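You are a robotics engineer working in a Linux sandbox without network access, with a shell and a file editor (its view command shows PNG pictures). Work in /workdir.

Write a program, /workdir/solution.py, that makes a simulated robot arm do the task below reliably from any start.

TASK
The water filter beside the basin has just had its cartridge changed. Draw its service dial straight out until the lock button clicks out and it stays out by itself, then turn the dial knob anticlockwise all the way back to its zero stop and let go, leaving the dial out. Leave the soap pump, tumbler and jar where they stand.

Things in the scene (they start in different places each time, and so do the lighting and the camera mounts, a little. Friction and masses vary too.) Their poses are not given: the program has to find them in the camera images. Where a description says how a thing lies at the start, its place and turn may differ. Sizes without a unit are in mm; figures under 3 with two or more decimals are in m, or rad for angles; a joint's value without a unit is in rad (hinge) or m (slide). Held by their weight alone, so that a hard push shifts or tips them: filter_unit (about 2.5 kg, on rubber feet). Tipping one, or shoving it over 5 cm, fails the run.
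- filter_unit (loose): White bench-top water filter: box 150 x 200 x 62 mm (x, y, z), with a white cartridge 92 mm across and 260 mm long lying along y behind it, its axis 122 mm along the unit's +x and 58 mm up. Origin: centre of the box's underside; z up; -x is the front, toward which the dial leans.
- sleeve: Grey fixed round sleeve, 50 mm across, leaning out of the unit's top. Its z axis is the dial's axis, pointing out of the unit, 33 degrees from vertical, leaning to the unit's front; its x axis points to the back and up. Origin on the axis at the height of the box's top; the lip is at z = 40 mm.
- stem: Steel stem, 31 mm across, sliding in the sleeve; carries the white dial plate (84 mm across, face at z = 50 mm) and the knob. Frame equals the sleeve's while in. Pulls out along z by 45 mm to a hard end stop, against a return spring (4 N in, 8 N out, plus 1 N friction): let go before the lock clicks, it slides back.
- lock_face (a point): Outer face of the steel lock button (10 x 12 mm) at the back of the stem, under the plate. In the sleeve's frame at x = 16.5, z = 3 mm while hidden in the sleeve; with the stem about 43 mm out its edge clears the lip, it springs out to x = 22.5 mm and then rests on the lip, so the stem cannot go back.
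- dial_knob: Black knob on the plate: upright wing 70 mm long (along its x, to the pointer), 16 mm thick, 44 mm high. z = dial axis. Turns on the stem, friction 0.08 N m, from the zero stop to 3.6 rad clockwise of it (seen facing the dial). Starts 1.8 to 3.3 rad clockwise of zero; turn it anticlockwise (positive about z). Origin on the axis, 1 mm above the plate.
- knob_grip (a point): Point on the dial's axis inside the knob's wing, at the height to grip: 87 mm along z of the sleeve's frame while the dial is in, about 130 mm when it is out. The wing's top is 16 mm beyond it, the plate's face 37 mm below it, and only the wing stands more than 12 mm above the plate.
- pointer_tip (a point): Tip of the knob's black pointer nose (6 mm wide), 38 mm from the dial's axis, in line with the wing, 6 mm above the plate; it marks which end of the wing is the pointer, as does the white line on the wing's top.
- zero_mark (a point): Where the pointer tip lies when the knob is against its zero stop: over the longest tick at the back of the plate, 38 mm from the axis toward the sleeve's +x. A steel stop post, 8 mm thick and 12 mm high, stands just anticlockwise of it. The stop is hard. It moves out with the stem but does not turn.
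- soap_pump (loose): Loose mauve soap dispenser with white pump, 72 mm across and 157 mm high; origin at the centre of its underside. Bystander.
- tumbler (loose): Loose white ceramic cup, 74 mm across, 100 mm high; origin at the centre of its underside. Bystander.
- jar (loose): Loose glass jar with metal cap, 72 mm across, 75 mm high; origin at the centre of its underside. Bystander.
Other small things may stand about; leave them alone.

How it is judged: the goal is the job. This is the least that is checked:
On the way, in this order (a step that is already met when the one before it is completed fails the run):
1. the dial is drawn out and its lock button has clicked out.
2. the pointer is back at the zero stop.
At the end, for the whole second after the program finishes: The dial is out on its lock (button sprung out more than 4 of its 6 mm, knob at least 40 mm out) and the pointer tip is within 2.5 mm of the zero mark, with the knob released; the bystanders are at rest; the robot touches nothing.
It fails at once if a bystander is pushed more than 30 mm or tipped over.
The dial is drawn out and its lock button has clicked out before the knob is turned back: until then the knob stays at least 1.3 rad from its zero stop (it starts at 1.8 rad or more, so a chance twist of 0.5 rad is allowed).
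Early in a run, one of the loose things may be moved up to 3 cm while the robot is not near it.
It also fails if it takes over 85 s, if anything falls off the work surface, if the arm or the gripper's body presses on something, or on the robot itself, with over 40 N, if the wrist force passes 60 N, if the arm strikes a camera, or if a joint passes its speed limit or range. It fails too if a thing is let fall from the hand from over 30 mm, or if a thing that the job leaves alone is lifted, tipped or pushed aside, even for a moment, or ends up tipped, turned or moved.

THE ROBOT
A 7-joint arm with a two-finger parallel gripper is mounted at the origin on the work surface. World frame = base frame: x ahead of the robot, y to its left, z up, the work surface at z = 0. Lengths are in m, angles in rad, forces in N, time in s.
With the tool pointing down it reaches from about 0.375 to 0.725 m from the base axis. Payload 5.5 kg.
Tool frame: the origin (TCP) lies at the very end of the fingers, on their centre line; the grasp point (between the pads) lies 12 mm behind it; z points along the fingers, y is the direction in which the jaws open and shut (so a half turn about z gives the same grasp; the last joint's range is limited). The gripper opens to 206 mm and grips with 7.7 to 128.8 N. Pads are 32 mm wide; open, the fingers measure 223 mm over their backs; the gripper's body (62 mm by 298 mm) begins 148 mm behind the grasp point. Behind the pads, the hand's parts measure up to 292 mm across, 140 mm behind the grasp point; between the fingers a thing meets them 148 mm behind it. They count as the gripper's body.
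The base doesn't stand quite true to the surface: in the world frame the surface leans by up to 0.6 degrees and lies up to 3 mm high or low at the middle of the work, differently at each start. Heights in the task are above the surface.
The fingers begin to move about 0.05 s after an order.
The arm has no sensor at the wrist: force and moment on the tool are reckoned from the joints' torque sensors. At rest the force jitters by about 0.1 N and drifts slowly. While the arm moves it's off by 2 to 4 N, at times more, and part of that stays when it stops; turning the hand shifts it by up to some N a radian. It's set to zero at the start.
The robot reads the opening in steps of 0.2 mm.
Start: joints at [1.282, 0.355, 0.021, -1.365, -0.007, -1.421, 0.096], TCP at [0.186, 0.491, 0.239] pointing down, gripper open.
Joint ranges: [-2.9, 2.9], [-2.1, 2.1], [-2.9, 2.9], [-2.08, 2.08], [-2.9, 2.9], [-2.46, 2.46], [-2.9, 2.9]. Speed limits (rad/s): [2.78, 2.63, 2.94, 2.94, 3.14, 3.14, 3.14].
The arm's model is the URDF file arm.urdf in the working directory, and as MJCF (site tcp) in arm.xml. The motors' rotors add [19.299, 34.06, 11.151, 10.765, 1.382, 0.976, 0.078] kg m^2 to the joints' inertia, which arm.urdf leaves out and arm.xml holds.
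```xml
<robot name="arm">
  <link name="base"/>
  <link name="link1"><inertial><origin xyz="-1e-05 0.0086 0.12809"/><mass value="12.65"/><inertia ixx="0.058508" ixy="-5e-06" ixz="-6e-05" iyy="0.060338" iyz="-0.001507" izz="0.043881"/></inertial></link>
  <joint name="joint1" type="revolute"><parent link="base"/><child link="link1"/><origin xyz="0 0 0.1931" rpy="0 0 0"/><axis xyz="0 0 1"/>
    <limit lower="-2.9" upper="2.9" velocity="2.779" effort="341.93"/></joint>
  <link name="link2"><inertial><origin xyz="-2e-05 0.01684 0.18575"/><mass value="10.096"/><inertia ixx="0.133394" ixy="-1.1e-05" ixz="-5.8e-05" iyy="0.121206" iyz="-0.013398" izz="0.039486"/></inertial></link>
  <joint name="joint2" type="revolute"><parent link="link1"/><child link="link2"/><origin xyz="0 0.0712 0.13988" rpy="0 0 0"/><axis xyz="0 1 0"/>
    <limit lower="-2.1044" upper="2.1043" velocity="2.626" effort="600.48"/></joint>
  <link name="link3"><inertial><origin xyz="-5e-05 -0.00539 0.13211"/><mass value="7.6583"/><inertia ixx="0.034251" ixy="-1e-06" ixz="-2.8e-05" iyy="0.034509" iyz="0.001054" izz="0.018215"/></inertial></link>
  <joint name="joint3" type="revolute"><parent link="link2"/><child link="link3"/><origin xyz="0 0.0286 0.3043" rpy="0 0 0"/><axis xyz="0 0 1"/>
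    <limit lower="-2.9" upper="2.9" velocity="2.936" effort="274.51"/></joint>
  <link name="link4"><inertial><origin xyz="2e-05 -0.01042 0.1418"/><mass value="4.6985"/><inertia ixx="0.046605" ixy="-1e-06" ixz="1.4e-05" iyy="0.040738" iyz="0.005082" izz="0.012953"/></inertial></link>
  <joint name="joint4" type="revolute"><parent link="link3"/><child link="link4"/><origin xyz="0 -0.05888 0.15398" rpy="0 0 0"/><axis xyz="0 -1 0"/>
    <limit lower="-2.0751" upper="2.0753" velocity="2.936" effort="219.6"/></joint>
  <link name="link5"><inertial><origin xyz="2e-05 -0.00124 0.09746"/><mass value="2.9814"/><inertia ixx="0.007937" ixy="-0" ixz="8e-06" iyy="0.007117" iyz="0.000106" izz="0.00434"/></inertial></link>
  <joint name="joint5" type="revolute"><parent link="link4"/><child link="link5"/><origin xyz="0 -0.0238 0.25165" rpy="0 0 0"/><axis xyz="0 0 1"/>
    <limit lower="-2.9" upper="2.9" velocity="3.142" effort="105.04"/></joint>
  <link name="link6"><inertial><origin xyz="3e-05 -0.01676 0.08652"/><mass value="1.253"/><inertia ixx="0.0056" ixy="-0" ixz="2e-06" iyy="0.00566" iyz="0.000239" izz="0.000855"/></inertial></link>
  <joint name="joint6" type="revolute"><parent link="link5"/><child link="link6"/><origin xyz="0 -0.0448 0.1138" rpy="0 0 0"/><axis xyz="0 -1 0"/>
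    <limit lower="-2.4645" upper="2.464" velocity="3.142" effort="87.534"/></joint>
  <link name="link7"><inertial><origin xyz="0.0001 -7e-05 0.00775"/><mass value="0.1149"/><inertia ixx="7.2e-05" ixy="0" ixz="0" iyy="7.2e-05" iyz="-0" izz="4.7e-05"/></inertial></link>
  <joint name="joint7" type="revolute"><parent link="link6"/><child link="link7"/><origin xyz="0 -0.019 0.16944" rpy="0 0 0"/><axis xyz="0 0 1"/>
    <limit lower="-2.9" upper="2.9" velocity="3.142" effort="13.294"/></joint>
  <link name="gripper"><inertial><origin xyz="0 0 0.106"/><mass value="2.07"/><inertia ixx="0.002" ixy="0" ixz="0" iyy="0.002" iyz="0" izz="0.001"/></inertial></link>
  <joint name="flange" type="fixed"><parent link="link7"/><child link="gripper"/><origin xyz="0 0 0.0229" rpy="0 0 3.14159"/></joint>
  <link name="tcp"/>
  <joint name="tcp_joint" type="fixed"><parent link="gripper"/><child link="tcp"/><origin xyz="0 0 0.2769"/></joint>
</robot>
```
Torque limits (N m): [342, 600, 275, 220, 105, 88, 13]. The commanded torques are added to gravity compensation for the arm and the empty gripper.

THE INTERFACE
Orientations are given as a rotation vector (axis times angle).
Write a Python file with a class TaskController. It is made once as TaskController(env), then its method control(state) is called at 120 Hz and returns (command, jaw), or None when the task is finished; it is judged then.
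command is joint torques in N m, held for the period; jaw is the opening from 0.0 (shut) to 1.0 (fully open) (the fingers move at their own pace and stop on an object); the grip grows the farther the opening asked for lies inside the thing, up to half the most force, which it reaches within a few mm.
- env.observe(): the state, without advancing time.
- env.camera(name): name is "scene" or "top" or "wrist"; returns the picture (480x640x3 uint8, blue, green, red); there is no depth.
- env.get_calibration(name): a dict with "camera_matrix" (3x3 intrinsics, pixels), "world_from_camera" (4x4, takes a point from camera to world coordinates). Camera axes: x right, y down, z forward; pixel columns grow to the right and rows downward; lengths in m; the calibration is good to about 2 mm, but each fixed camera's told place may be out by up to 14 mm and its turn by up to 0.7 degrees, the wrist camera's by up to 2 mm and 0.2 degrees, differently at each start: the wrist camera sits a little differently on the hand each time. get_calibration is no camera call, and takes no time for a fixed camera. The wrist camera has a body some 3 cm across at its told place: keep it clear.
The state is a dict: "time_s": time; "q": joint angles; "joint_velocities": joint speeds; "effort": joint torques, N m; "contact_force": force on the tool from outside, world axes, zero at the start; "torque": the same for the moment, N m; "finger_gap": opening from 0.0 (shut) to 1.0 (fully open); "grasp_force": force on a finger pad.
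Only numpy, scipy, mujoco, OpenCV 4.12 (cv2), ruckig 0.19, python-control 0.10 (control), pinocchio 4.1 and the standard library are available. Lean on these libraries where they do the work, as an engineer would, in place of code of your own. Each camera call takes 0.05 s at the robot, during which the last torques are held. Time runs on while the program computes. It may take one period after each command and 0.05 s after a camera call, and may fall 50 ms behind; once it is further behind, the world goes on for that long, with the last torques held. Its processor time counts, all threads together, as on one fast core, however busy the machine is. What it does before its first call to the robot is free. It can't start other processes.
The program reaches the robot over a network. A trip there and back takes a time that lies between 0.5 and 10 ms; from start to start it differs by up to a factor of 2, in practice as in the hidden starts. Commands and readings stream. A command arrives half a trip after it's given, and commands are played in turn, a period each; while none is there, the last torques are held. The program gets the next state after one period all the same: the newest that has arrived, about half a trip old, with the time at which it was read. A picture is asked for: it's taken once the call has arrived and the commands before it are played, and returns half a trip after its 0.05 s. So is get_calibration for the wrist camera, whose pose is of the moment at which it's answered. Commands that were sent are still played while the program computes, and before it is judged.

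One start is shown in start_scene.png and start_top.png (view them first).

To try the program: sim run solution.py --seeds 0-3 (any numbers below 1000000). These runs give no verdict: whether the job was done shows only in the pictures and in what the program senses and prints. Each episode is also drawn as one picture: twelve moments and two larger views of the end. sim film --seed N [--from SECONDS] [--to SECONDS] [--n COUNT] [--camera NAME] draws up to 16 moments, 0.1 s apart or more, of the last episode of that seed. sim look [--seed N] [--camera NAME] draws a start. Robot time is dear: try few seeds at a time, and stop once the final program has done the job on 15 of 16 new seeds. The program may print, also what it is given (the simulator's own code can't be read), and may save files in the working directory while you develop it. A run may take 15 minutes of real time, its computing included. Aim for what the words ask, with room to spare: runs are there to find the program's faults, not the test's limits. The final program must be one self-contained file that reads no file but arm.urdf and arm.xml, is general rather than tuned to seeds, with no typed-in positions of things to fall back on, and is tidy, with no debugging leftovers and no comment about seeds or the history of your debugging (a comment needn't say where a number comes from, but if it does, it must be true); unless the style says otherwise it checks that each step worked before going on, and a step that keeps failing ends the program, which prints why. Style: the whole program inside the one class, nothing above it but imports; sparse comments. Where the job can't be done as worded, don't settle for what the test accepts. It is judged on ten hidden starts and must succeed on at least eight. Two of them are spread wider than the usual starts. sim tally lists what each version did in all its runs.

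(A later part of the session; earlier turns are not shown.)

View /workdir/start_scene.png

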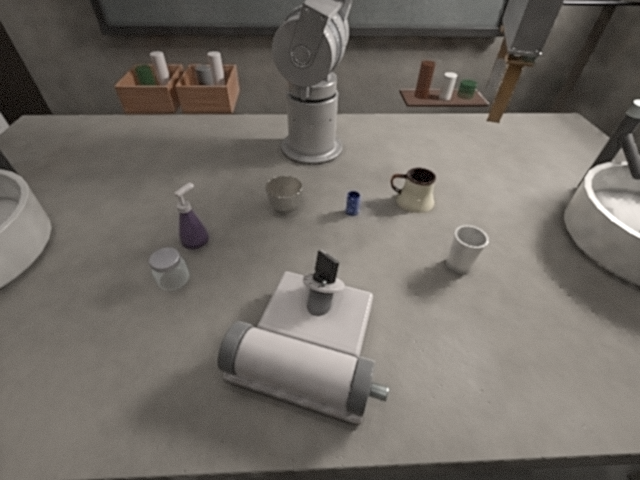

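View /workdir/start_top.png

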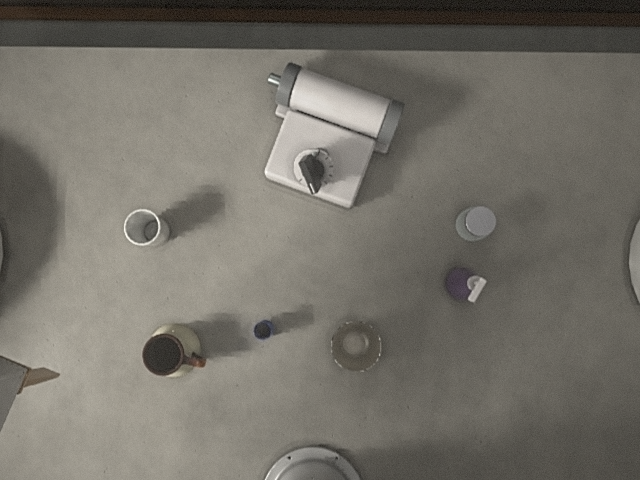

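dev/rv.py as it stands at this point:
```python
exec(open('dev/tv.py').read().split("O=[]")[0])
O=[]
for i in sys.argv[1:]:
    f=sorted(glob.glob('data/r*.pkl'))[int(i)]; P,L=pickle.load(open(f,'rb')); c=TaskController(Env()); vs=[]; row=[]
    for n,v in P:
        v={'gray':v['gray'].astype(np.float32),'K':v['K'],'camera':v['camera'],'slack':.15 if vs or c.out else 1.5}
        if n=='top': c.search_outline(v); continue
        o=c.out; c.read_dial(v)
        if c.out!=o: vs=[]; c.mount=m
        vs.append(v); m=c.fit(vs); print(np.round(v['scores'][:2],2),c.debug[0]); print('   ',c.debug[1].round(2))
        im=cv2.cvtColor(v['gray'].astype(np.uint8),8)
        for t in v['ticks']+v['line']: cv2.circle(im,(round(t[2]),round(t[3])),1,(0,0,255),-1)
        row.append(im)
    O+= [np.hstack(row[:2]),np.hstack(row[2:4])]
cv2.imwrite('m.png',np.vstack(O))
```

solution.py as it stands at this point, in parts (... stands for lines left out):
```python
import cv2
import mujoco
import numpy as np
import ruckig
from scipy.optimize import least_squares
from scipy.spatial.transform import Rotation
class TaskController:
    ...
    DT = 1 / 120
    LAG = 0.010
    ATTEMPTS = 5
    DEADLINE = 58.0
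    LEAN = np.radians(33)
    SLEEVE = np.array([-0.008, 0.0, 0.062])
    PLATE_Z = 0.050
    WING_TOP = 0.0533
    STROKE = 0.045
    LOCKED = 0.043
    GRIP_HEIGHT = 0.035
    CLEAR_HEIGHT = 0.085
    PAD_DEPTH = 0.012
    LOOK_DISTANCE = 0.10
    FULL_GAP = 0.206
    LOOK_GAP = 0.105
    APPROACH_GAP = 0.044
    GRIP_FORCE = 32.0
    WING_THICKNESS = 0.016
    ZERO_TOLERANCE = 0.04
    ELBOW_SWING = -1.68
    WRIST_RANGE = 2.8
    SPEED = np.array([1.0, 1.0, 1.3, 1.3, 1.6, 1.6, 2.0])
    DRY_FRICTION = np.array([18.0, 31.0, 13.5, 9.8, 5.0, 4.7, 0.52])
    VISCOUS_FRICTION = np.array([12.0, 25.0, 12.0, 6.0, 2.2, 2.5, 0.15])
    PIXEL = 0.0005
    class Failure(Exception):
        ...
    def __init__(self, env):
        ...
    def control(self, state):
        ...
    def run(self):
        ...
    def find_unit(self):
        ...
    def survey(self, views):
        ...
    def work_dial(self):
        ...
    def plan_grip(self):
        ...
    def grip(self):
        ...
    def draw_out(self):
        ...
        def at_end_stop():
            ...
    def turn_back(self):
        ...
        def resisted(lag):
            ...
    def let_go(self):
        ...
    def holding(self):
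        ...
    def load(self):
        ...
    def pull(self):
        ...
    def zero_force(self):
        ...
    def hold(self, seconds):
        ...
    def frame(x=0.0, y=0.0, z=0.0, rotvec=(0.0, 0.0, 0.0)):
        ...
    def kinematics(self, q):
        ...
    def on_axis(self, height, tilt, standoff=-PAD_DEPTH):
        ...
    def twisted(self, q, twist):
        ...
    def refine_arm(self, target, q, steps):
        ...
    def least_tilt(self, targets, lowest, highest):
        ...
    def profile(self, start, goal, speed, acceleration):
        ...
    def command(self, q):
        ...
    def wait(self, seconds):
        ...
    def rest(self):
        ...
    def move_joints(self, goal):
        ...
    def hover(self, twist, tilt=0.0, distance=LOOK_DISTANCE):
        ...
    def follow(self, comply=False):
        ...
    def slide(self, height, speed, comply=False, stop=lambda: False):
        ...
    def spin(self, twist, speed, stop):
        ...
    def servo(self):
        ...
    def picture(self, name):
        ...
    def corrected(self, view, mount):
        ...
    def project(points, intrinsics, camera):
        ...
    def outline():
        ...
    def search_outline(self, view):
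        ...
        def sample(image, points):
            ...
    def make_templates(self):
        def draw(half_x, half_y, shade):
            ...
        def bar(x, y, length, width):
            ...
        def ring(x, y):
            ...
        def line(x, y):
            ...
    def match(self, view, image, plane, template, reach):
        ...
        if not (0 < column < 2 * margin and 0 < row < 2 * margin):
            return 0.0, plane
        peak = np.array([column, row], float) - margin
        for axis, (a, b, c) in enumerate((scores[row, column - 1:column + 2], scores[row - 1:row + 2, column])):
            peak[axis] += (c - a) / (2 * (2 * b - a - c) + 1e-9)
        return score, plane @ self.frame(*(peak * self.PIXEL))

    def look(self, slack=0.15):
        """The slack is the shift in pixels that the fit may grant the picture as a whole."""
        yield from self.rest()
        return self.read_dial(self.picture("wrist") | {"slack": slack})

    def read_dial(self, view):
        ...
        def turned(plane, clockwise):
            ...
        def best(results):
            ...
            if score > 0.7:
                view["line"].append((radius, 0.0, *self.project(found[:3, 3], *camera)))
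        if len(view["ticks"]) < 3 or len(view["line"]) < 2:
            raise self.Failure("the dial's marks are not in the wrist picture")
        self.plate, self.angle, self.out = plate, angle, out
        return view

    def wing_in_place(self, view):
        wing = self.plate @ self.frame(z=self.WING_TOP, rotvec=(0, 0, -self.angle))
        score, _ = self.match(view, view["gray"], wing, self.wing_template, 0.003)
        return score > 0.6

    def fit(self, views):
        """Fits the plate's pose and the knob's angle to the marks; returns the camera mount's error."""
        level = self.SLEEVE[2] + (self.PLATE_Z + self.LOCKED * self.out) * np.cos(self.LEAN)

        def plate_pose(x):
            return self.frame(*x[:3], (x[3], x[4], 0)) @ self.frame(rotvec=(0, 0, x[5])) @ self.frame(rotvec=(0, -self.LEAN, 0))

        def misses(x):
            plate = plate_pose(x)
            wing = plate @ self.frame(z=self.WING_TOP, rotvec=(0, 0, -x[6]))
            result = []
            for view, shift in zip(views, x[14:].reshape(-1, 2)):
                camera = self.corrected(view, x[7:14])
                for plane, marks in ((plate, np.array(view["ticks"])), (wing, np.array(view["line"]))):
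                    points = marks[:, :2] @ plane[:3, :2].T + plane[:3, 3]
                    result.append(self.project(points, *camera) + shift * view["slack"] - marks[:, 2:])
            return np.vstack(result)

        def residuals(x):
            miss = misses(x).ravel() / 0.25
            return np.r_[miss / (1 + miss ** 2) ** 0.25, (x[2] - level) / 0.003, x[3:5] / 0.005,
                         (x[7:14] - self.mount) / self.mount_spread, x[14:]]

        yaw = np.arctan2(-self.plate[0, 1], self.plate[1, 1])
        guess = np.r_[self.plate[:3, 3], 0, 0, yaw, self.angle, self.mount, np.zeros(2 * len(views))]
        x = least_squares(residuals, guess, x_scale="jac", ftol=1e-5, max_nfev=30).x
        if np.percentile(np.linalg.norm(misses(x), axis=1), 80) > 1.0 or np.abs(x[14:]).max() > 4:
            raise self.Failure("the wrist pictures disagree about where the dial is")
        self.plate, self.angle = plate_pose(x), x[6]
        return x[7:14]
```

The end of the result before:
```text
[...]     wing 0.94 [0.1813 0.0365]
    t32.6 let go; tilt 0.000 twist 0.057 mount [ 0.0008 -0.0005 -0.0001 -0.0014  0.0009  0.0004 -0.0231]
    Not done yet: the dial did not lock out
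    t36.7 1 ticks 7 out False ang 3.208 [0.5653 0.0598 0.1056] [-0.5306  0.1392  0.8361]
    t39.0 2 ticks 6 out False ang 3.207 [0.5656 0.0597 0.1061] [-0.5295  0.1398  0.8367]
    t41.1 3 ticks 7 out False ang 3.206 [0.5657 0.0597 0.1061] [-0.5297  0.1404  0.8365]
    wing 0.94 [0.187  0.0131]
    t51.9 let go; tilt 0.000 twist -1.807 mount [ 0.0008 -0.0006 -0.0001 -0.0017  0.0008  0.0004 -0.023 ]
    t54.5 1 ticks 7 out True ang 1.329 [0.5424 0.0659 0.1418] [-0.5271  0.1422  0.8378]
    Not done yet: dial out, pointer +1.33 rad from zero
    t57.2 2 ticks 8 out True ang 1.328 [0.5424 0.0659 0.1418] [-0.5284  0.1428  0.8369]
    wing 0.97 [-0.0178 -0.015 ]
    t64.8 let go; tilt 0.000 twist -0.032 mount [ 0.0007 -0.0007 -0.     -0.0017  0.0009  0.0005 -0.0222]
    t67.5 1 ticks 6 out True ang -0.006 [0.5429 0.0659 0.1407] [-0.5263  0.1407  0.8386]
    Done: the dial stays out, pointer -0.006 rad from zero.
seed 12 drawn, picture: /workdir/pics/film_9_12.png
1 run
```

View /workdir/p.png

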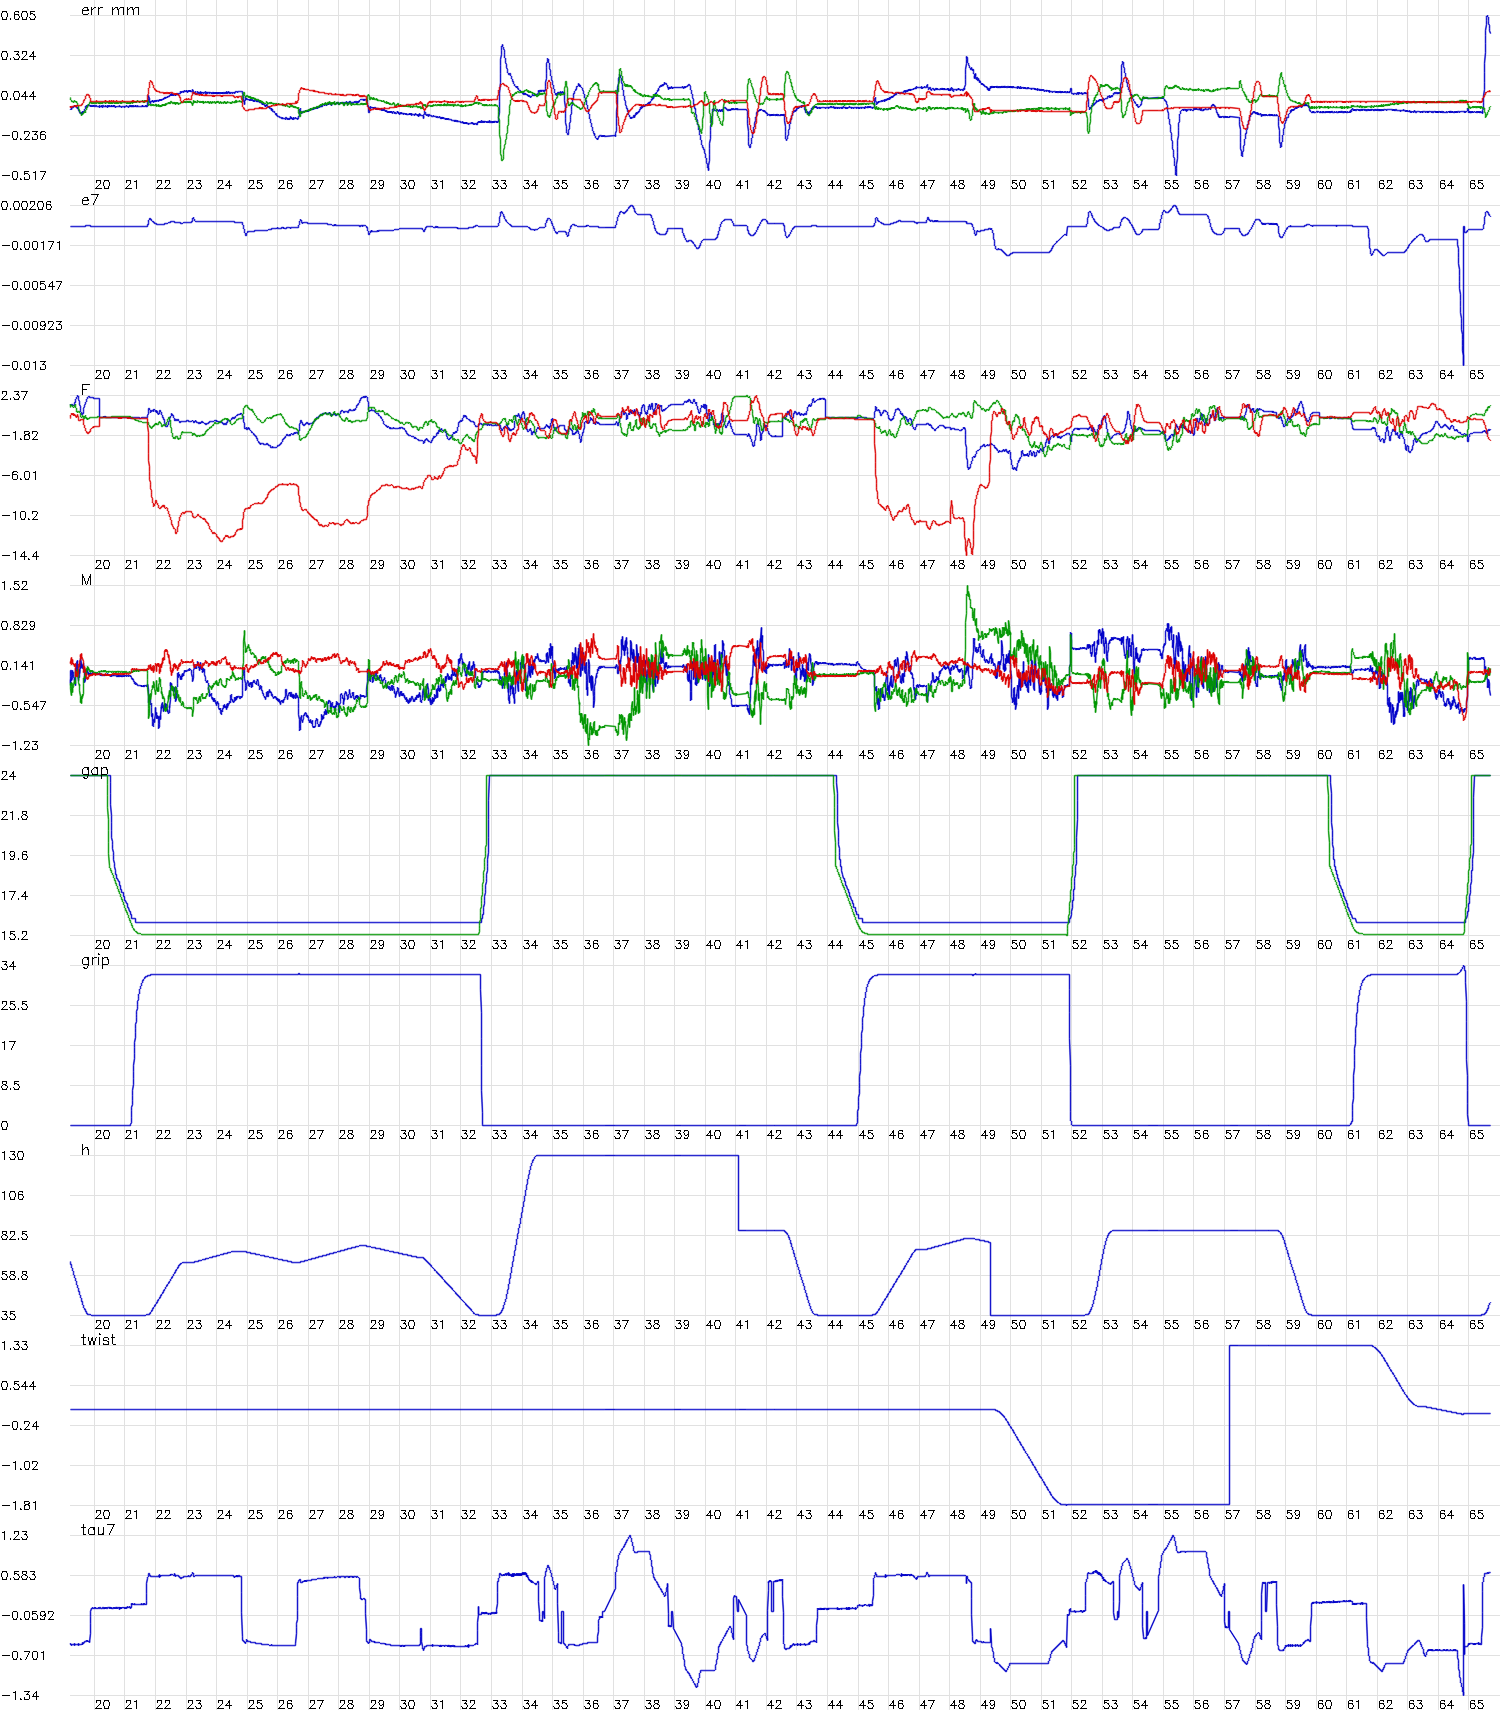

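```bash
cd /workdir; sed -n 1,330p solution.py
```

```bash
cd /workdir; sim run solution.py --seeds 100-103
```

```text
import cv2
import mujoco
import numpy as np
import ruckig
from scipy.optimize import least_squares
from scipy.spatial.transform import Rotation


class TaskController:
    """Draws the filter's dial out onto its lock and turns the knob back to its zero stop.

    The plate frame has the sleeve's axes and its origin on the face of the dial plate.
    The knob's angle and the hand's twist count clockwise from the zero stop.
    """

    DT = 1 / 120
    LAG = 0.010
    ATTEMPTS = 5
    DEADLINE = 58.0

    LEAN = np.radians(33)
    SLEEVE = np.array([-0.008, 0.0, 0.062])
    PLATE_Z = 0.050
    WING_TOP = 0.0533
    STROKE = 0.045
    LOCKED = 0.043

    GRIP_HEIGHT = 0.035
    CLEAR_HEIGHT = 0.085
    PAD_DEPTH = 0.012
    LOOK_DISTANCE = 0.10
    FULL_GAP = 0.206
    LOOK_GAP = 0.105
    APPROACH_GAP = 0.044
    GRIP_FORCE = 32.0
    WING_THICKNESS = 0.016
    ZERO_TOLERANCE = 0.04

    ELBOW_SWING = -1.68
    WRIST_RANGE = 2.8
    SPEED = np.array([1.0, 1.0, 1.3, 1.3, 1.6, 1.6, 2.0])
    DRY_FRICTION = np.array([18.0, 31.0, 13.5, 9.8, 5.0, 4.7, 0.52])
    VISCOUS_FRICTION = np.array([12.0, 25.0, 12.0, 6.0, 2.2, 2.5, 0.15])

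    PIXEL = 0.0005

    class Failure(Exception):
        pass

    def __init__(self, env):
        self.env = env
        self.model = mujoco.MjModel.from_xml_path("arm.xml")
        self.data = mujoco.MjData(self.model)
        self.make_templates()
        self.state = env.observe()
        self.q_ref = np.array(self.state["q"], float)
        self.v_ref = np.zeros(7)
        self.a_ref = np.zeros(7)
        self.integral = np.zeros(7)
        self.resting = False
        self.gripping = False
        self.gap = self.LOOK_GAP
        self.force = np.zeros(3)
        self.tare = np.zeros(3)
        self.plate = np.eye(4)
        self.angle = 0.0
        self.out = False
        self.mount = np.zeros(7)
        self.mount_spread = np.array([0.0012] * 3 + [0.002] * 3 + [0.03])
        self.arm_q = self.q_ref.copy()
        self.height = self.twist = self.tilt = 0.0
        self.job = self.run()

    def control(self, state):
        self.state = state
        self.force += 0.2 * (np.asarray(state["contact_force"]) - self.force)
        try:
            next(self.job)
        except StopIteration:
            return None
        except self.Failure as failure:
            print(f"Giving up: {failure}")
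            return None
        if self.gripping:
            self.gap = max(0.0, self.gap + 0.00014 * self.DT * (state["grasp_force"] - self.GRIP_FORCE))
        return self.servo(), self.gap / self.FULL_GAP

    # The job

    def run(self):
        yield from self.find_unit()
        views = []
        trouble = "the dial was not seen"
        for _ in range(self.ATTEMPTS):
            if self.state["time_s"] > self.DEADLINE or self.holding():
                break
            try:
                yield from self.survey(views)
                yield from self.work_dial()
                views = [(yield from self.look())]
                self.fit(views)
                if self.out and abs(self.angle) < self.ZERO_TOLERANCE:
                    print(f"Done: the dial stays out, pointer {self.angle:+.3f} rad from zero.")
                    return
                trouble = f"dial {'out' if self.out else 'in'}, pointer {self.angle:+.2f} rad from zero"
            except self.Failure as failure:
                trouble = str(failure)
                views = []
            print(f"Not done yet: {trouble}")
        raise self.Failure(trouble)

    def find_unit(self):
        for _ in range(self.ATTEMPTS):
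            yield from self.rest()
            if self.search_outline(self.picture("top")):
                break
        else:
            raise self.Failure("the filter is not in the top picture")
        lifted = self.q_ref.copy()
        lifted[1] -= 0.3
        yield from self.move_joints(lifted)

    def survey(self, views):
        """Views from above and from two sides of the axis fix the dial and the camera mount."""
        if not views:
            yield from self.hover(0.0, tilt=0.36, distance=0.15)
            views.append((yield from self.look(slack=1.5)))
            self.fit(views)
            twist = self.plan_grip()
            yield from self.hover(twist - np.copysign(2.2, self.arm_q[6] + twist))
            views.append((yield from self.look()))
            self.fit(views)
        yield from self.hover(self.plan_grip())
        views.append((yield from self.look()))
        self.mount = self.fit(views)
        self.mount_spread = np.array([0.0005] * 3 + [0.001] * 3 + [0.003])

    def work_dial(self):
        try:
            yield from self.grip()
            if not self.out:
                yield from self.draw_out()
            yield from self.turn_back()
        except self.Failure:
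            yield from self.let_go()
            raise
        yield from self.let_go()

    def plan_grip(self):
        """Sets the hand's tilt; of the two twists that fit the wing, returns the one that turns it farthest."""
        rise = 0.0 if self.out else self.STROKE
        heights = (self.CLEAR_HEIGHT, self.GRIP_HEIGHT, self.GRIP_HEIGHT + rise, self.CLEAR_HEIGHT + rise)
        self.tilt, postures = self.least_tilt(lambda tilt: [self.on_axis(h, tilt) for h in heights], 0.0, 0.2)
        self.arm_q = postures[0]
        wrist = max(q[6] for q in postures[:3])
        return self.angle if wrist + self.angle < self.WRIST_RANGE else self.angle - np.pi

    def grip(self):
        self.height, self.twist = self.CLEAR_HEIGHT, self.plan_grip()
        self.gap = self.APPROACH_GAP
        yield from self.move_joints(self.twisted(self.arm_q, self.twist))
        yield from self.rest()
        if not self.wing_in_place(self.picture("wrist")):
            raise self.Failure("the wing is no longer where it was measured")
        yield from self.zero_force()
        blocked = yield from self.slide(self.GRIP_HEIGHT, 0.06, stop=lambda: np.linalg.norm(self.load()) > 10)
        if blocked:
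            raise self.Failure("the fingers met something on the way to the wing")
        yield from self.zero_force()
        for self.gap in np.linspace(self.APPROACH_GAP, self.WING_THICKNESS + 0.003, 40):
            yield from self.follow(comply=True)
        self.gripping = True
        yield from self.hold(1.2)
        if not self.holding():
            raise self.Failure("the wing is not between the fingers")

    def draw_out(self):
        start = self.height
        yield from self.slide(start + self.LOCKED - 0.004, 0.03, comply=True, stop=lambda: self.pull() > 18)
        yield from self.hold(0.2)
        spring = self.pull()

        def at_end_stop():
            return self.pull() > spring + (3.5 if self.height - start > self.STROKE - 0.0005 else 8)

        for overtravel in (0.001, 0.004):
            yield from self.slide(start + self.STROKE + overtravel, 0.005, comply=True, stop=at_end_stop)
            yield from self.hold(0.15)
            if self.height - start < self.LOCKED or not self.holding():
                break
            # On easing back, the spring's pull leaves the hand only if the lock takes it over.
            if (yield from self.slide(self.height - 0.007, 0.004, comply=True, stop=lambda: self.pull() < spring - 8)):
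                self.plate = self.plate @ self.frame(z=self.height - start)
                self.height, self.out = start, True
                return
        yield from self.slide(start, 0.02, comply=True, stop=lambda: self.pull() < -5)
        raise self.Failure("the dial did not lock out")

    def turn_back(self):
        zero = self.twist - self.angle
        limit = -self.WRIST_RANGE - self.arm_q[6]
        before = self.load()

        def resisted(lag):
            behind = self.state["q"][6] - self.q_ref[6] + self.LAG * self.v_ref[6]
            return behind > lag or np.linalg.norm(self.load() - before) > 25

        if self.angle > 0.12 and (yield from self.spin(max(zero + 0.12, limit), 1.0, lambda: resisted(0.02))):
            raise self.Failure("the knob jammed before its zero stop")
        # Where joint 7 runs out first, the next attempt finishes the turn with a fresh grip.
        if zero - 0.15 > limit and not (yield from self.spin(zero - 0.15, 0.12, lambda: resisted(0.012))):
            raise self.Failure("the zero stop was not felt")

    def let_go(self):
        self.gripping = False
        self.twist += self.state["q"][6] - self.q_ref[6]
        self.q_ref[6] = self.state["q"][6]
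        for self.gap in np.r_[np.linspace(self.gap, self.gap + 0.005, 30), [self.APPROACH_GAP] * 40]:
            yield from self.follow()
        if self.state["finger_gap"] * self.FULL_GAP < self.WING_THICKNESS + 0.010:
            raise self.Failure("the fingers did not open")
        yield from self.slide(self.CLEAR_HEIGHT + (0.0 if self.out else self.STROKE), 0.1)
        yield from self.hover(self.twist)

    def holding(self):
        gap = self.state["finger_gap"] * self.FULL_GAP
        return abs(gap - self.WING_THICKNESS) < 0.004 and self.state["grasp_force"] > self.GRIP_FORCE / 2

    def load(self):
        return (self.force - self.tare) @ self.plate[:3, :3]

    def pull(self):
        return -self.load()[2]

    def zero_force(self):
        yield from self.wait(0.25)
        self.tare = self.force.copy()

    def hold(self, seconds):
        for _ in range(round(seconds / self.DT)):
            yield from self.follow(comply=True)

    # Motion

    @staticmethod
    def frame(x=0.0, y=0.0, z=0.0, rotvec=(0.0, 0.0, 0.0)):
        pose = np.eye(4)
        pose[:3, :3] = cv2.Rodrigues(np.array(rotvec, float))[0]
        pose[:3, 3] = x, y, z
        return pose

    def kinematics(self, q):
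        self.data.qpos[:] = q
        mujoco.mj_kinematics(self.model, self.data)
        mujoco.mj_comPos(self.model, self.data)
        jacobian = np.zeros((6, 7))
        mujoco.mj_jacSite(self.model, self.data, jacobian[:3], jacobian[3:], 0)
        return self.data.site_xpos[0].copy(), self.data.site_xmat[0].reshape(3, 3).copy(), jacobian

    def on_axis(self, height, tilt, standoff=-PAD_DEPTH):
        return self.plate @ self.frame(z=height, rotvec=(0, tilt, 0)) @ self.frame(z=standoff)

    def twisted(self, q, twist):
        return np.r_[q[:6], np.clip(q[6] + twist, -self.WRIST_RANGE, self.WRIST_RANGE)]

    def refine_arm(self, target, q, steps):
        """Points the hand down the target's z with joint 3 held; returns the joints and whether they got there."""
        for _ in range(steps):
            position, rotation, jacobian = self.kinematics(q)
            turn = cv2.Rodrigues(target[:3, :3] * (1, -1, -1) @ rotation.T)[0].ravel()
            error = np.r_[target[:3, 3] - position, turn]
            jacobian[:, 2] = 0
            step = np.linalg.solve(jacobian.T @ jacobian + 1e-6 * np.eye(7), jacobian.T @ error)
            q = q + step * min(1.0, 0.2 / (np.abs(step).max() + 1e-12))
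            if np.abs(step).max() < 1e-5:
                return q, True
        return q, False

    def least_tilt(self, targets, lowest, highest):
        """Close to the base the arm lines up with the dial only with its elbow swung aside, and closer
        still the elbow's range runs out, so that the hand has to tilt toward the vertical."""
        bearing = np.arctan2(self.plate[1, 3], self.plate[0, 3])
        start = np.array([bearing + 0.8, 1.0, self.ELBOW_SWING, -1.8, 1.5, -1.2, -1.0])
        for tilt in np.arange(lowest, highest, 0.005):
            postures = []
            for target in targets(tilt):
                q, reached = self.refine_arm(target, start, 25)
                if not reached or np.any(np.abs(q) > self.model.jnt_range[:, 1] - 0.03):
                    break
                postures.append(q)
            else:
                return tilt, postures
        raise self.Failure("the dial is out of the arm's reach")

    def profile(self, start, goal, speed, acceleration):
        request = ruckig.InputParameter(len(start))
        request.current_position, request.target_position = list(start), list(goal)
        request.max_velocity, request.max_acceleration = list(speed), list(acceleration)
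        request.max_jerk = [8 * a for a in acceleration]
        request.synchronization = ruckig.Synchronization.Phase
        trajectory = ruckig.Trajectory(len(start))
        ruckig.Ruckig(len(start)).calculate(request, trajectory)
        for t in np.arange(self.DT, trajectory.duration + self.DT, self.DT):
            yield np.array(trajectory.at_time(min(t, trajectory.duration))[0])

    def command(self, q):
        velocity = np.clip((q - self.q_ref) / self.DT, -1.1 * self.SPEED, 1.1 * self.SPEED)
        self.a_ref = np.clip((velocity - self.v_ref) / self.DT, -3 * self.SPEED, 3 * self.SPEED)
        self.q_ref, self.v_ref = self.q_ref + velocity * self.DT, velocity
        self.resting = False
        yield

    def wait(self, seconds):
        for _ in range(round(seconds / self.DT)):
            yield from self.command(self.q_ref)

    def rest(self):
        """Leaves the arm to its joint friction, so that it stays put during pictures and computing."""
        if self.resting:
            return
        yield from self.wait(0.1)
        self.resting = True
        for _ in range(6):
            yield

    def move_joints(self, goal):
        for q in self.profile(self.q_ref, goal, self.SPEED, 2 * self.SPEED):
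            yield from self.command(q)

    def hover(self, twist, tilt=0.0, distance=LOOK_DISTANCE):
```

```text
seed 100: ran (27.4 s, 1.79 s of it while the program computed)
  peaks (forces smoothed over 0.04 s; joint_speed as a share of its limit): {'wrist_N': 14.3, 'joint_speed': 0.64}
  printed:
    Not done yet: the wrist pictures disagree about where the dial is
    Done: the dial stays out, pointer -0.008 rad from zero.
seed 101: ran (24.72 s, 1.32 s of it while the program computed)
  peaks (forces smoothed over 0.04 s; joint_speed as a share of its limit): {'wrist_N': 15.29, 'joint_speed': 0.64}
  printed:
    Done: the dial stays out, pointer -0.021 rad from zero.
seed 102: ran (49.63 s, 4.28 s of it while the program computed)
  peaks (forces smoothed over 0.04 s; joint_speed as a share of its limit): {'wrist_N': 3.06, 'joint_speed': 0.64}
  printed:
    Not done yet: the wing is no longer where it was measured
    Not done yet: the wing is no longer where it was measured
    Not done yet: the wing is no longer where it was measured
    Not done yet: the wing is no longer where it was measured
    Not done yet: the wing is no longer where it was measured
    Giving up: the wing is no longer where it was measured
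seed 103: ran (24.82 s, 1.39 s of it while the program computed)
  peaks (forces smoothed over 0.04 s; joint_speed as a share of its limit): {'wrist_N': 14.37, 'joint_speed': 0.64}
  printed:
    Done: the dial stays out, pointer -0.006 rad from zero.
seed 100 drawn, picture: /workdir/pics/film_13_100.png
seed 101 drawn, picture: /workdir/pics/film_13_101.png
seed 102 drawn, picture: /workdir/pics/film_13_102.png
seed 103 drawn, picture: /workdir/pics/film_13_103.png
4 run
```

```bash
cd /workdir; (cat solution.py dev/wrap.py; echo "    ATTEMPTS=1") > dev/dbg.py; sim run dev/dbg.py --seeds 102; python - <<'E'
import pickle,glob,cv2,numpy as np
P,L=pickle.load(open(sorted(glob.glob('data/r*.pkl'))[-1],'rb'))
cv2.imwrite('m.png',np.vstack([np.hstack([cv2.resize(v['gray'][110:350,160:420],None,fx=3,fy=3,interpolation=cv2.INTER_CUBIC) for n,v in P[k:k+2]]) for k in (1,3)]))
E
```

View /workdir/m.png

```text
seed 102: ran (12.47 s, 1.29 s of it while the program computed)
  peaks (forces smoothed over 0.04 s; joint_speed as a share of its limit): {'wrist_N': 3.06, 'joint_speed': 0.64}
  printed:
    t3.8 1 ticks 6 out False ang 2.696 [ 0.5978 -0.0843  0.1035] [-0.5401  0.0864  0.8371]
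    t5.5 2 ticks 6 out False ang 2.695 [ 0.5985 -0.0843  0.1041] [-0.5399  0.0862  0.8373]
    t7.7 3 ticks 7 out False ang 2.686 [ 0.5975 -0.0838  0.1032] [-0.5393  0.0854  0.8378]
    wing 0.34 [-0.2828  0.286 ]
    t9.0 let go; tilt 0.000 twist 2.686 mount [ 0.0006  0.0006 -0.0001 -0.0013 -0.0004 -0.0006 -0.0318]
    Not done yet: the wing is no longer where it was measured
    Giving up: the wing is no longer where it was measured
seed 102 drawn, picture: /workdir/pics/film_14_102.png
1 run
```

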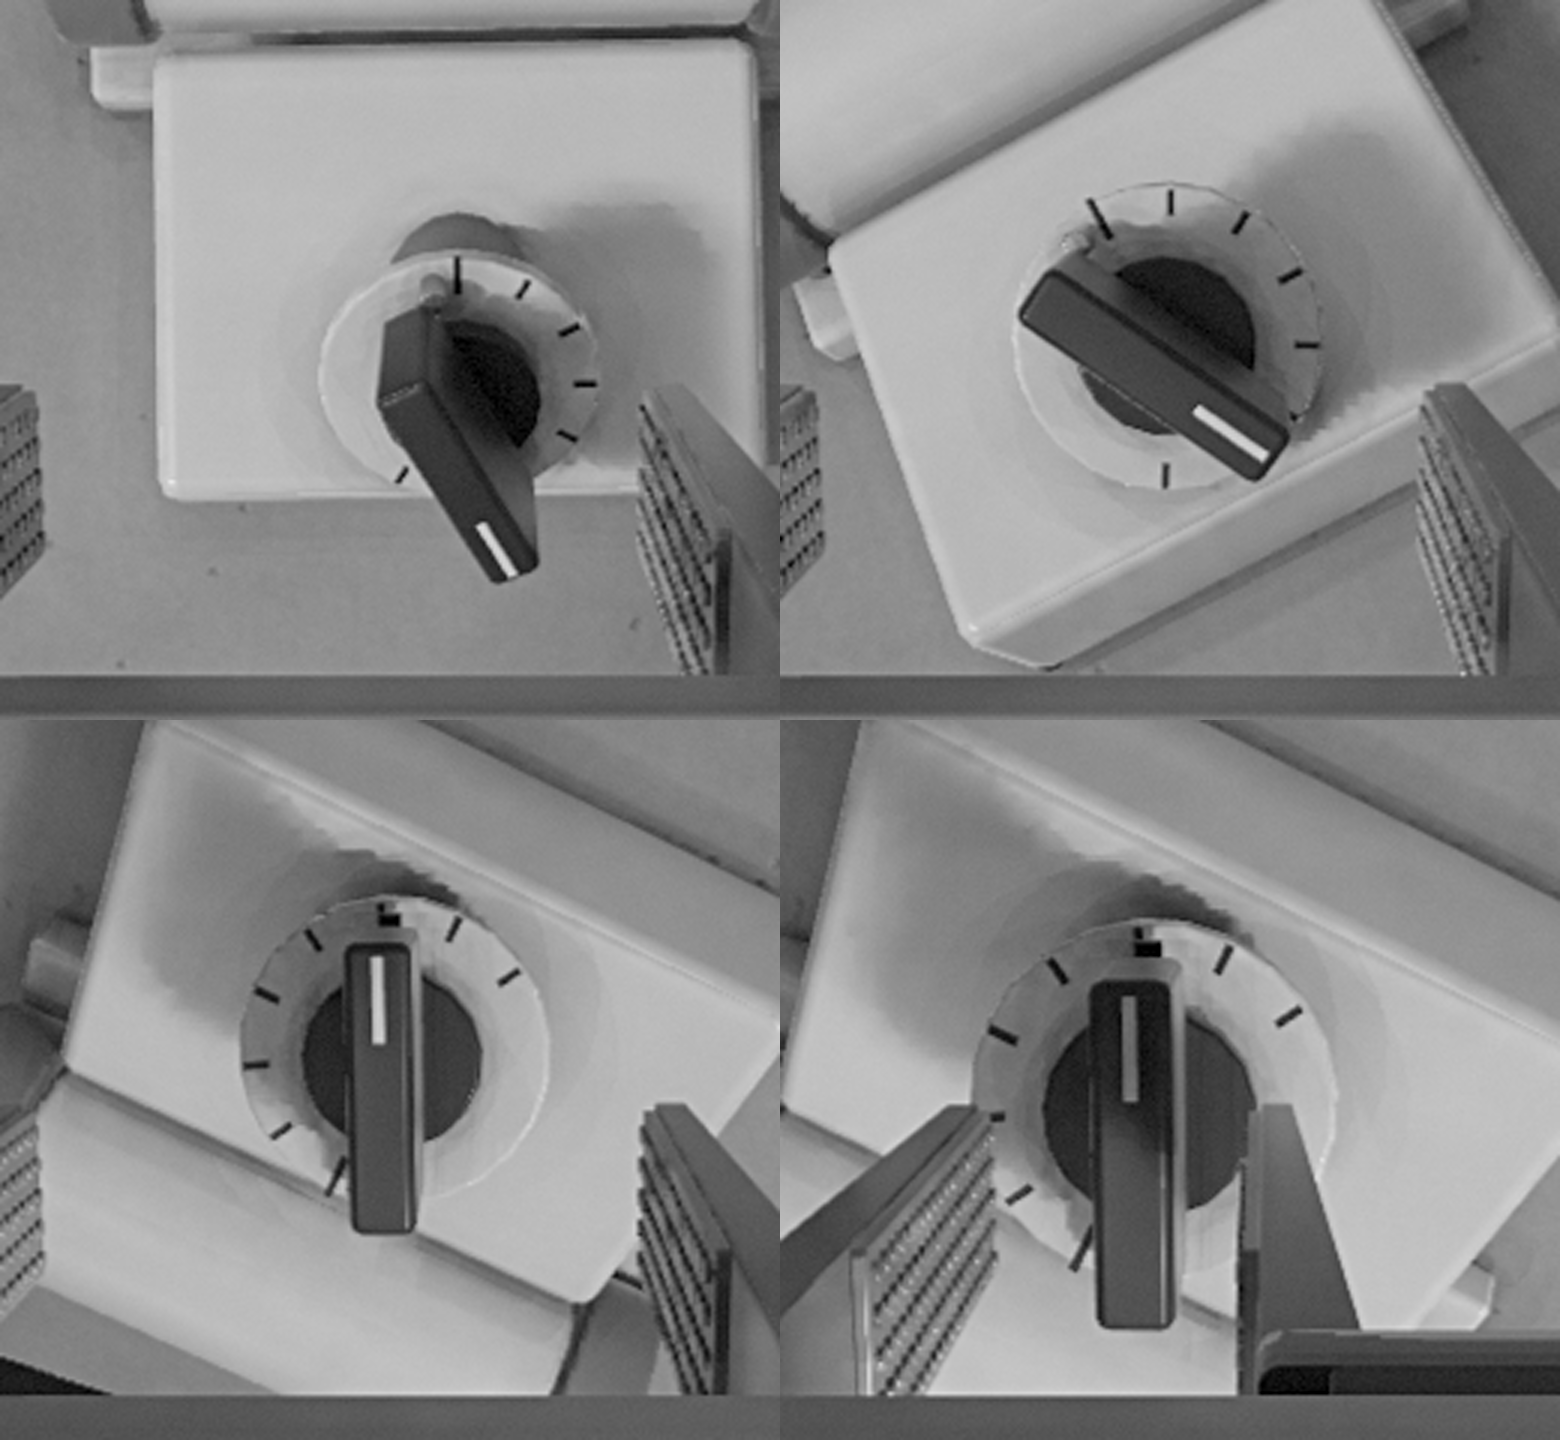

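```bash
cd /workdir; python - <<'E'
s=open('solution.py').read()
def R(a,b):
    global s
    assert a in s,a
    s=s.replace(a,b)
def B(a,b,new):
    global s
    i=s.index(a); j=s.index(b,i) if b else len(s); s=s[:i]+new+s[j:]
B("        for _ in range(self.ATTEMPTS):\n            if self.state","            except self.Failure as failure:\n                trouble",'''        for attempt in range(self.ATTEMPTS):
            if self.state["time_s"] > self.DEADLINE or self.holding():
                break
            try:
                yield from self.survey(views, first_twist=0.5 * attempt)
                if not self.finished():
                    yield from self.work_dial()
                    views = [(yield from self.look())]
                    self.fit(views)
                if self.finished():
                    print(f"Done: the dial stays out, pointer {self.angle:+.3f} rad from zero.")
                    return
                trouble = f"dial {'out' if self.out else 'in'}, pointer {self.angle:+.2f} rad from zero"
''')
R("    def find_unit","""    def finished(self):
        return self.out and abs(self.angle) < self.ZERO_TOLERANCE

    def find_unit""")
R("def survey(self, views):","def survey(self, views, first_twist):")
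R("self.hover(0.0, tilt=0.36","self.hover(first_twist, tilt=0.36")
R("""        if not self.wing_in_place(self.picture("wrist")):
            raise self.Failure("the wing is no longer where it was measured")""","""        if not self.dial_in_place(self.wrist_picture()):
            raise self.Failure("the dial is no longer where it was measured")""")
B("    def look(self","    def fit(self",'''    def wrist_picture(self):
        """Adds maps of thin dark and thin bright strokes, which shadows hardly change."""
        view = self.picture("wrist")
        shade = np.log(view["gray"] + 10)
        for name, operation, size in (("dark", cv2.MORPH_BLACKHAT, 7), ("bright", cv2.MORPH_TOPHAT, 11)):
            view[name] = cv2.morphologyEx(shade, operation, cv2.getStructuringElement(cv2.MORPH_ELLIPSE, (size, size)))
        return view

    def turned(self, plane, clockwise, rise=0.0):
        return plane @ self.frame(z=rise, rotvec=(0, 0, -clockwise))

    def find_marks(self, view, plate, wing):
        """The plate's ticks and the ends of the wing's white line, each as x, y in its plane and its pixel."""
        camera = self.corrected(view, self.mount)
        ticks, line = [], []
        for (a, radius, _), template in zip(self.ticks, self.tick_templates):
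            score, found = self.match(view, view["dark"], self.turned(plate, a) @ self.frame(radius), template, 0.0025)
            if score > 0.75:
                ticks.append((radius * np.cos(a), -radius * np.sin(a), *self.project(found[:3, 3], *camera)))
        for radius, template in zip(self.line_marks, self.end_templates):
            score, found = self.match(view, view["bright"], wing @ self.frame(radius), template, 0.003)
            if score > 0.75:
                line.append((radius, 0.0, *self.project(found[:3, 3], *camera)))
        return np.reshape(ticks, (-1, 4)), np.reshape(line, (-1, 4))

    def dial_in_place(self, view):
        ticks, line = self.find_marks(view, self.plate, self.turned(self.plate, self.angle, self.WING_TOP))
        return len(ticks) + len(line) >= 4

    def look(self, slack=0.15):
        """Finds the dial, in or out; the slack is the shift in pixels that the fit may grant the whole picture."""
        def best(results):
            return max(results, key=lambda result: result[0])

        yield from self.rest()
        view = self.wrist_picture()
        rises = {out: self.LOCKED * (int(out) - int(self.out)) for out in (False, True)}
        _, plate, out = best((*self.match(view, view["dark"], self.turned(self.plate, a, rise), self.ring_template, 0.085), out)
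                             for out, rise in rises.items() for a in np.linspace(-0.12, 0.12, 9))
        _, wing, angle = best((*self.match(view, view["bright"], self.turned(plate, a, self.WING_TOP), self.wing_template, 0.003), a)
                              for a in np.arange(-0.3, 3.9, 0.03))
        ticks, line = self.find_marks(view, plate, wing)
        if len(ticks) < 3:
            raise self.Failure("the dial's ticks are not in the wrist picture")
        self.plate, self.out = plate, out
        if len(line) == 2:
            self.angle = angle
        else:
            line = line[:0]
        return view | {"ticks": ticks, "line": line, "slack": slack}

''')
R("""((plate, np.array(view["ticks"])), (wing, np.array(view["line"])))""","""((plate, view["ticks"]), (wing, view["line"]))""")
R("""        level = self.SLEEVE""","""        if not any(len(view["line"]) for view in views):
            raise self.Failure("the wing's white line is not in the wrist picture")
        level = self.SLEEVE""")
open('solution.py','w').write(s)
s=open('dev/wrap.py').read()
B("    def wing_in_place","    def let_go","""    def dial_in_place(s,v):
        print('marks',[len(m) for m in s.find_marks(v,s.plate,s.turned(s.plate,s.angle,s.WING_TOP))]); return super().dial_in_place(v)
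""")
open('dev/wrap.py','w').write(s)
E
cat > dev/rv.py <<'E'
exec(open('dev/tv.py').read().split("O=[]")[0])
class C(TaskController):
    def picture(s,n): return dict(s.cur)
    def match(s,v,im,pl,t,r):
        o=super().match(v,im,pl,t,r); s.sc.setdefault(id(t),[]).append(o[0]); return o
def run(g):
    try:
        while True: next(g)
    except StopIteration as e: return e.value
rng=np.random.default_rng(0)
for f in sorted(glob.glob('data/r*.pkl')):
    P,L=pickle.load(open(f,'rb')); c=C(Env()); c.resting=True; vs=[]; print(f)
    for n,v in P:
        c.cur={'gray':v['gray'].astype(np.float32),'K':v['K'],'camera':v['camera']}; c.sc={}
        if n=='top': c.search_outline(c.cur); continue
        if np.linalg.norm(v['camera'][:3,3]-c.plate[:3,3])<.35 and len(vs)>1 and (c.out or len(vs)==3) and v['camera'][2,3]-c.plate[2,3]<.33 and 'ticks' not in v:
            w=c.wrist_picture(); cnt=lambda p:sum(len(m) for m in c.find_marks(w,p,c.turned(p,c.angle,c.WING_TOP)))
            N=[cnt(c.plate@c.frame(r*np.cos(a),r*np.sin(a))) for r,a in zip(rng.uniform(.005,.03,300),rng.uniform(0,6.3,300))]
            print('  close look marks',cnt(c.plate),'displaced',np.bincount(N)); vs=[]; continue
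        o=c.out; w=run(c.look(.15 if vs or c.out else 1.5))
        if c.out!=o or len(vs)==3: vs=[]
        vs.append(w)
        try: m=c.fit(vs)
        except c.Failure as e: print(e); vs=[]; continue
        if len(vs)==3: c.mount=m
        rs=c.sc[id(c.ring_template)]
        print('  ring %.2f %.2f wing %.2f'%(max(rs[:9]),max(rs[9:]),max(c.sc[id(c.wing_template)])),'ends',[round(c.sc[id(t)][0],2) for t in c.end_templates],len(w['ticks']),c.out,'%.3f'%c.angle,c.plate[:3,3])
E
python dev/rv.py
```

```text
data/r179921593729.pkl
  ring 0.49 0.21 wing 0.96 ends [0.98, 0.98] 6 False 2.094 [0.6438 0.2004 0.1033]
  ring 0.55 0.30 wing 0.96 ends [0.97, 0.97] 6 False 2.091 [0.6433 0.2012 0.1017]
  ring 0.52 0.17 wing 0.96 ends [0.96, 0.97] 7 False 2.090 [0.6444 0.1996 0.1035]
  ring 0.29 0.64 wing 0.95 ends [0.98, 0.97] 6 True 0.005 [0.6228 0.1914 0.14  ]
data/r179921607241.pkl
  ring 0.51 0.19 wing 0.97 ends [0.98, 0.98] 6 False 2.539 [ 0.4826 -0.0515  0.1036]
  ring 0.61 0.23 wing 0.97 ends [0.98, 0.98] 6 False 2.538 [ 0.4834 -0.0514  0.1047]
  ring 0.60 0.19 wing 0.96 ends [0.98, 0.97] 7 False 2.533 [ 0.4828 -0.0512  0.1046]
  ring 0.27 0.63 wing 0.97 ends [0.97, 0.97] 6 True -0.009 [ 0.4593 -0.0491  0.14  ]
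data/r179921617863.pkl
  ring 0.49 0.20 wing 0.97 ends [0.98, 0.97] 4 False 2.050 [0.475  0.0135 0.1037]
the wrist pictures disagree about where the dial is
  ring 0.38 0.21 wing 0.96 ends [0.98, 0.98] 4 False 2.056 [0.4998 0.0218 0.1035]
  ring 0.62 0.27 wing 0.96 ends [0.97, 0.98] 6 False 2.049 [0.5004 0.0218 0.1038]
  ring 0.57 0.24 wing 0.96 ends [0.97, 0.97] 7 False 2.040 [0.5008 0.0207 0.1044]
  ring 0.29 0.65 wing 0.97 ends [0.97, 0.98] 6 True -0.008 [0.477  0.0241 0.1398]
data/r179921621033.pkl
  ring 0.64 0.26 wing 0.97 ends [0.97, 0.97] 7 False 3.197 [0.5654 0.0609 0.1038]
  ring 0.49 0.22 wing 0.96 ends [0.98, 0.97] 5 False 3.202 [0.566  0.0596 0.1062]
  ring 0.49 0.18 wing 0.95 ends [0.98, 0.97] 6 False 3.199 [0.566  0.0596 0.1057]
  ring 0.27 0.59 wing 0.95 ends [0.96, 0.96] 6 True -0.014 [0.5433 0.0657 0.14  ]
data/r179921623643.pkl
  ring 0.62 0.27 wing 0.96 ends [0.97, 0.96] 7 False 2.814 [0.5257 0.0659 0.1036]
  ring 0.61 0.22 wing 0.97 ends [0.98, 0.98] 7 False 2.818 [0.5279 0.0655 0.1054]
  ring 0.54 0.18 wing 0.95 ends [0.98, 0.97] 7 False 2.816 [0.5285 0.0646 0.1063]
  ring 0.31 0.62 wing 0.97 ends [0.97, 0.97] 6 True -0.004 [0.5066 0.0721 0.1398]
data/r179921636175.pkl
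  ring 0.64 0.26 wing 0.97 ends [0.97, 0.97] 7 False 3.197 [0.5654 0.0609 0.1038]
  ring 0.49 0.21 wing 0.95 ends [0.97, 0.97] 6 False 3.200 [0.5657 0.0593 0.1057]
  ring 0.61 0.21 wing 0.96 ends [0.97, 0.96] 7 False 3.195 [0.5656 0.0597 0.1062]
  close look marks 7 displaced [284  16]
  ring 0.65 0.27 wing 0.95 ends [0.96, 0.96] 7 False 3.203 [0.5652 0.0598 0.1041]
  ring 0.49 0.20 wing 0.96 ends [0.97, 0.97] 6 False 3.200 [0.5658 0.0595 0.1054]
  ring 0.62 0.29 wing 0.96 ends [0.96, 0.97] 7 False 3.197 [0.5657 0.0597 0.1062]
  close look marks 7 displaced [282  18]
  ring 0.64 0.26 wing 0.96 ends [0.97, 0.96] 7 False 3.206 [0.5653 0.0598 0.1041]
  ring 0.49 0.20 wing 0.96 ends [0.97, 0.97] 6 False 3.205 [0.5659 0.0595 0.1052]
  ring 0.63 0.29 wing 0.97 ends [0.97, 0.98] 7 False 3.205 [0.5658 0.0596 0.1059]
  close look marks 7 displaced [291   9]
  ring 0.33 0.66 wing 0.94 ends [0.97, 0.96] 7 True 1.330 [0.5434 0.0658 0.14  ]
  ring 0.29 0.59 wing 0.96 ends [0.96, 0.95] 8 True 1.327 [0.5437 0.0658 0.1398]
  close look marks 9 displaced [262  30   8]
  ring 0.25 0.57 wing 0.94 ends [0.98, 0.96] 6 True -0.004 [0.5432 0.0659 0.14  ]
data/r179921645774.pkl
  ring 0.55 0.28 wing 0.97 ends [0.97, 0.96] 6 False 2.694 [ 0.5976 -0.0844  0.1036]
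  ring 0.51 0.18 wing 0.96 ends [0.98, 0.98] 6 False 2.691 [ 0.5984 -0.0843  0.1042]
  ring 0.56 0.24 wing 0.95 ends [0.97, 0.98] 7 False 2.686 [ 0.5975 -0.0838  0.1033]
  close look marks 8 displaced [269  29   2]
```

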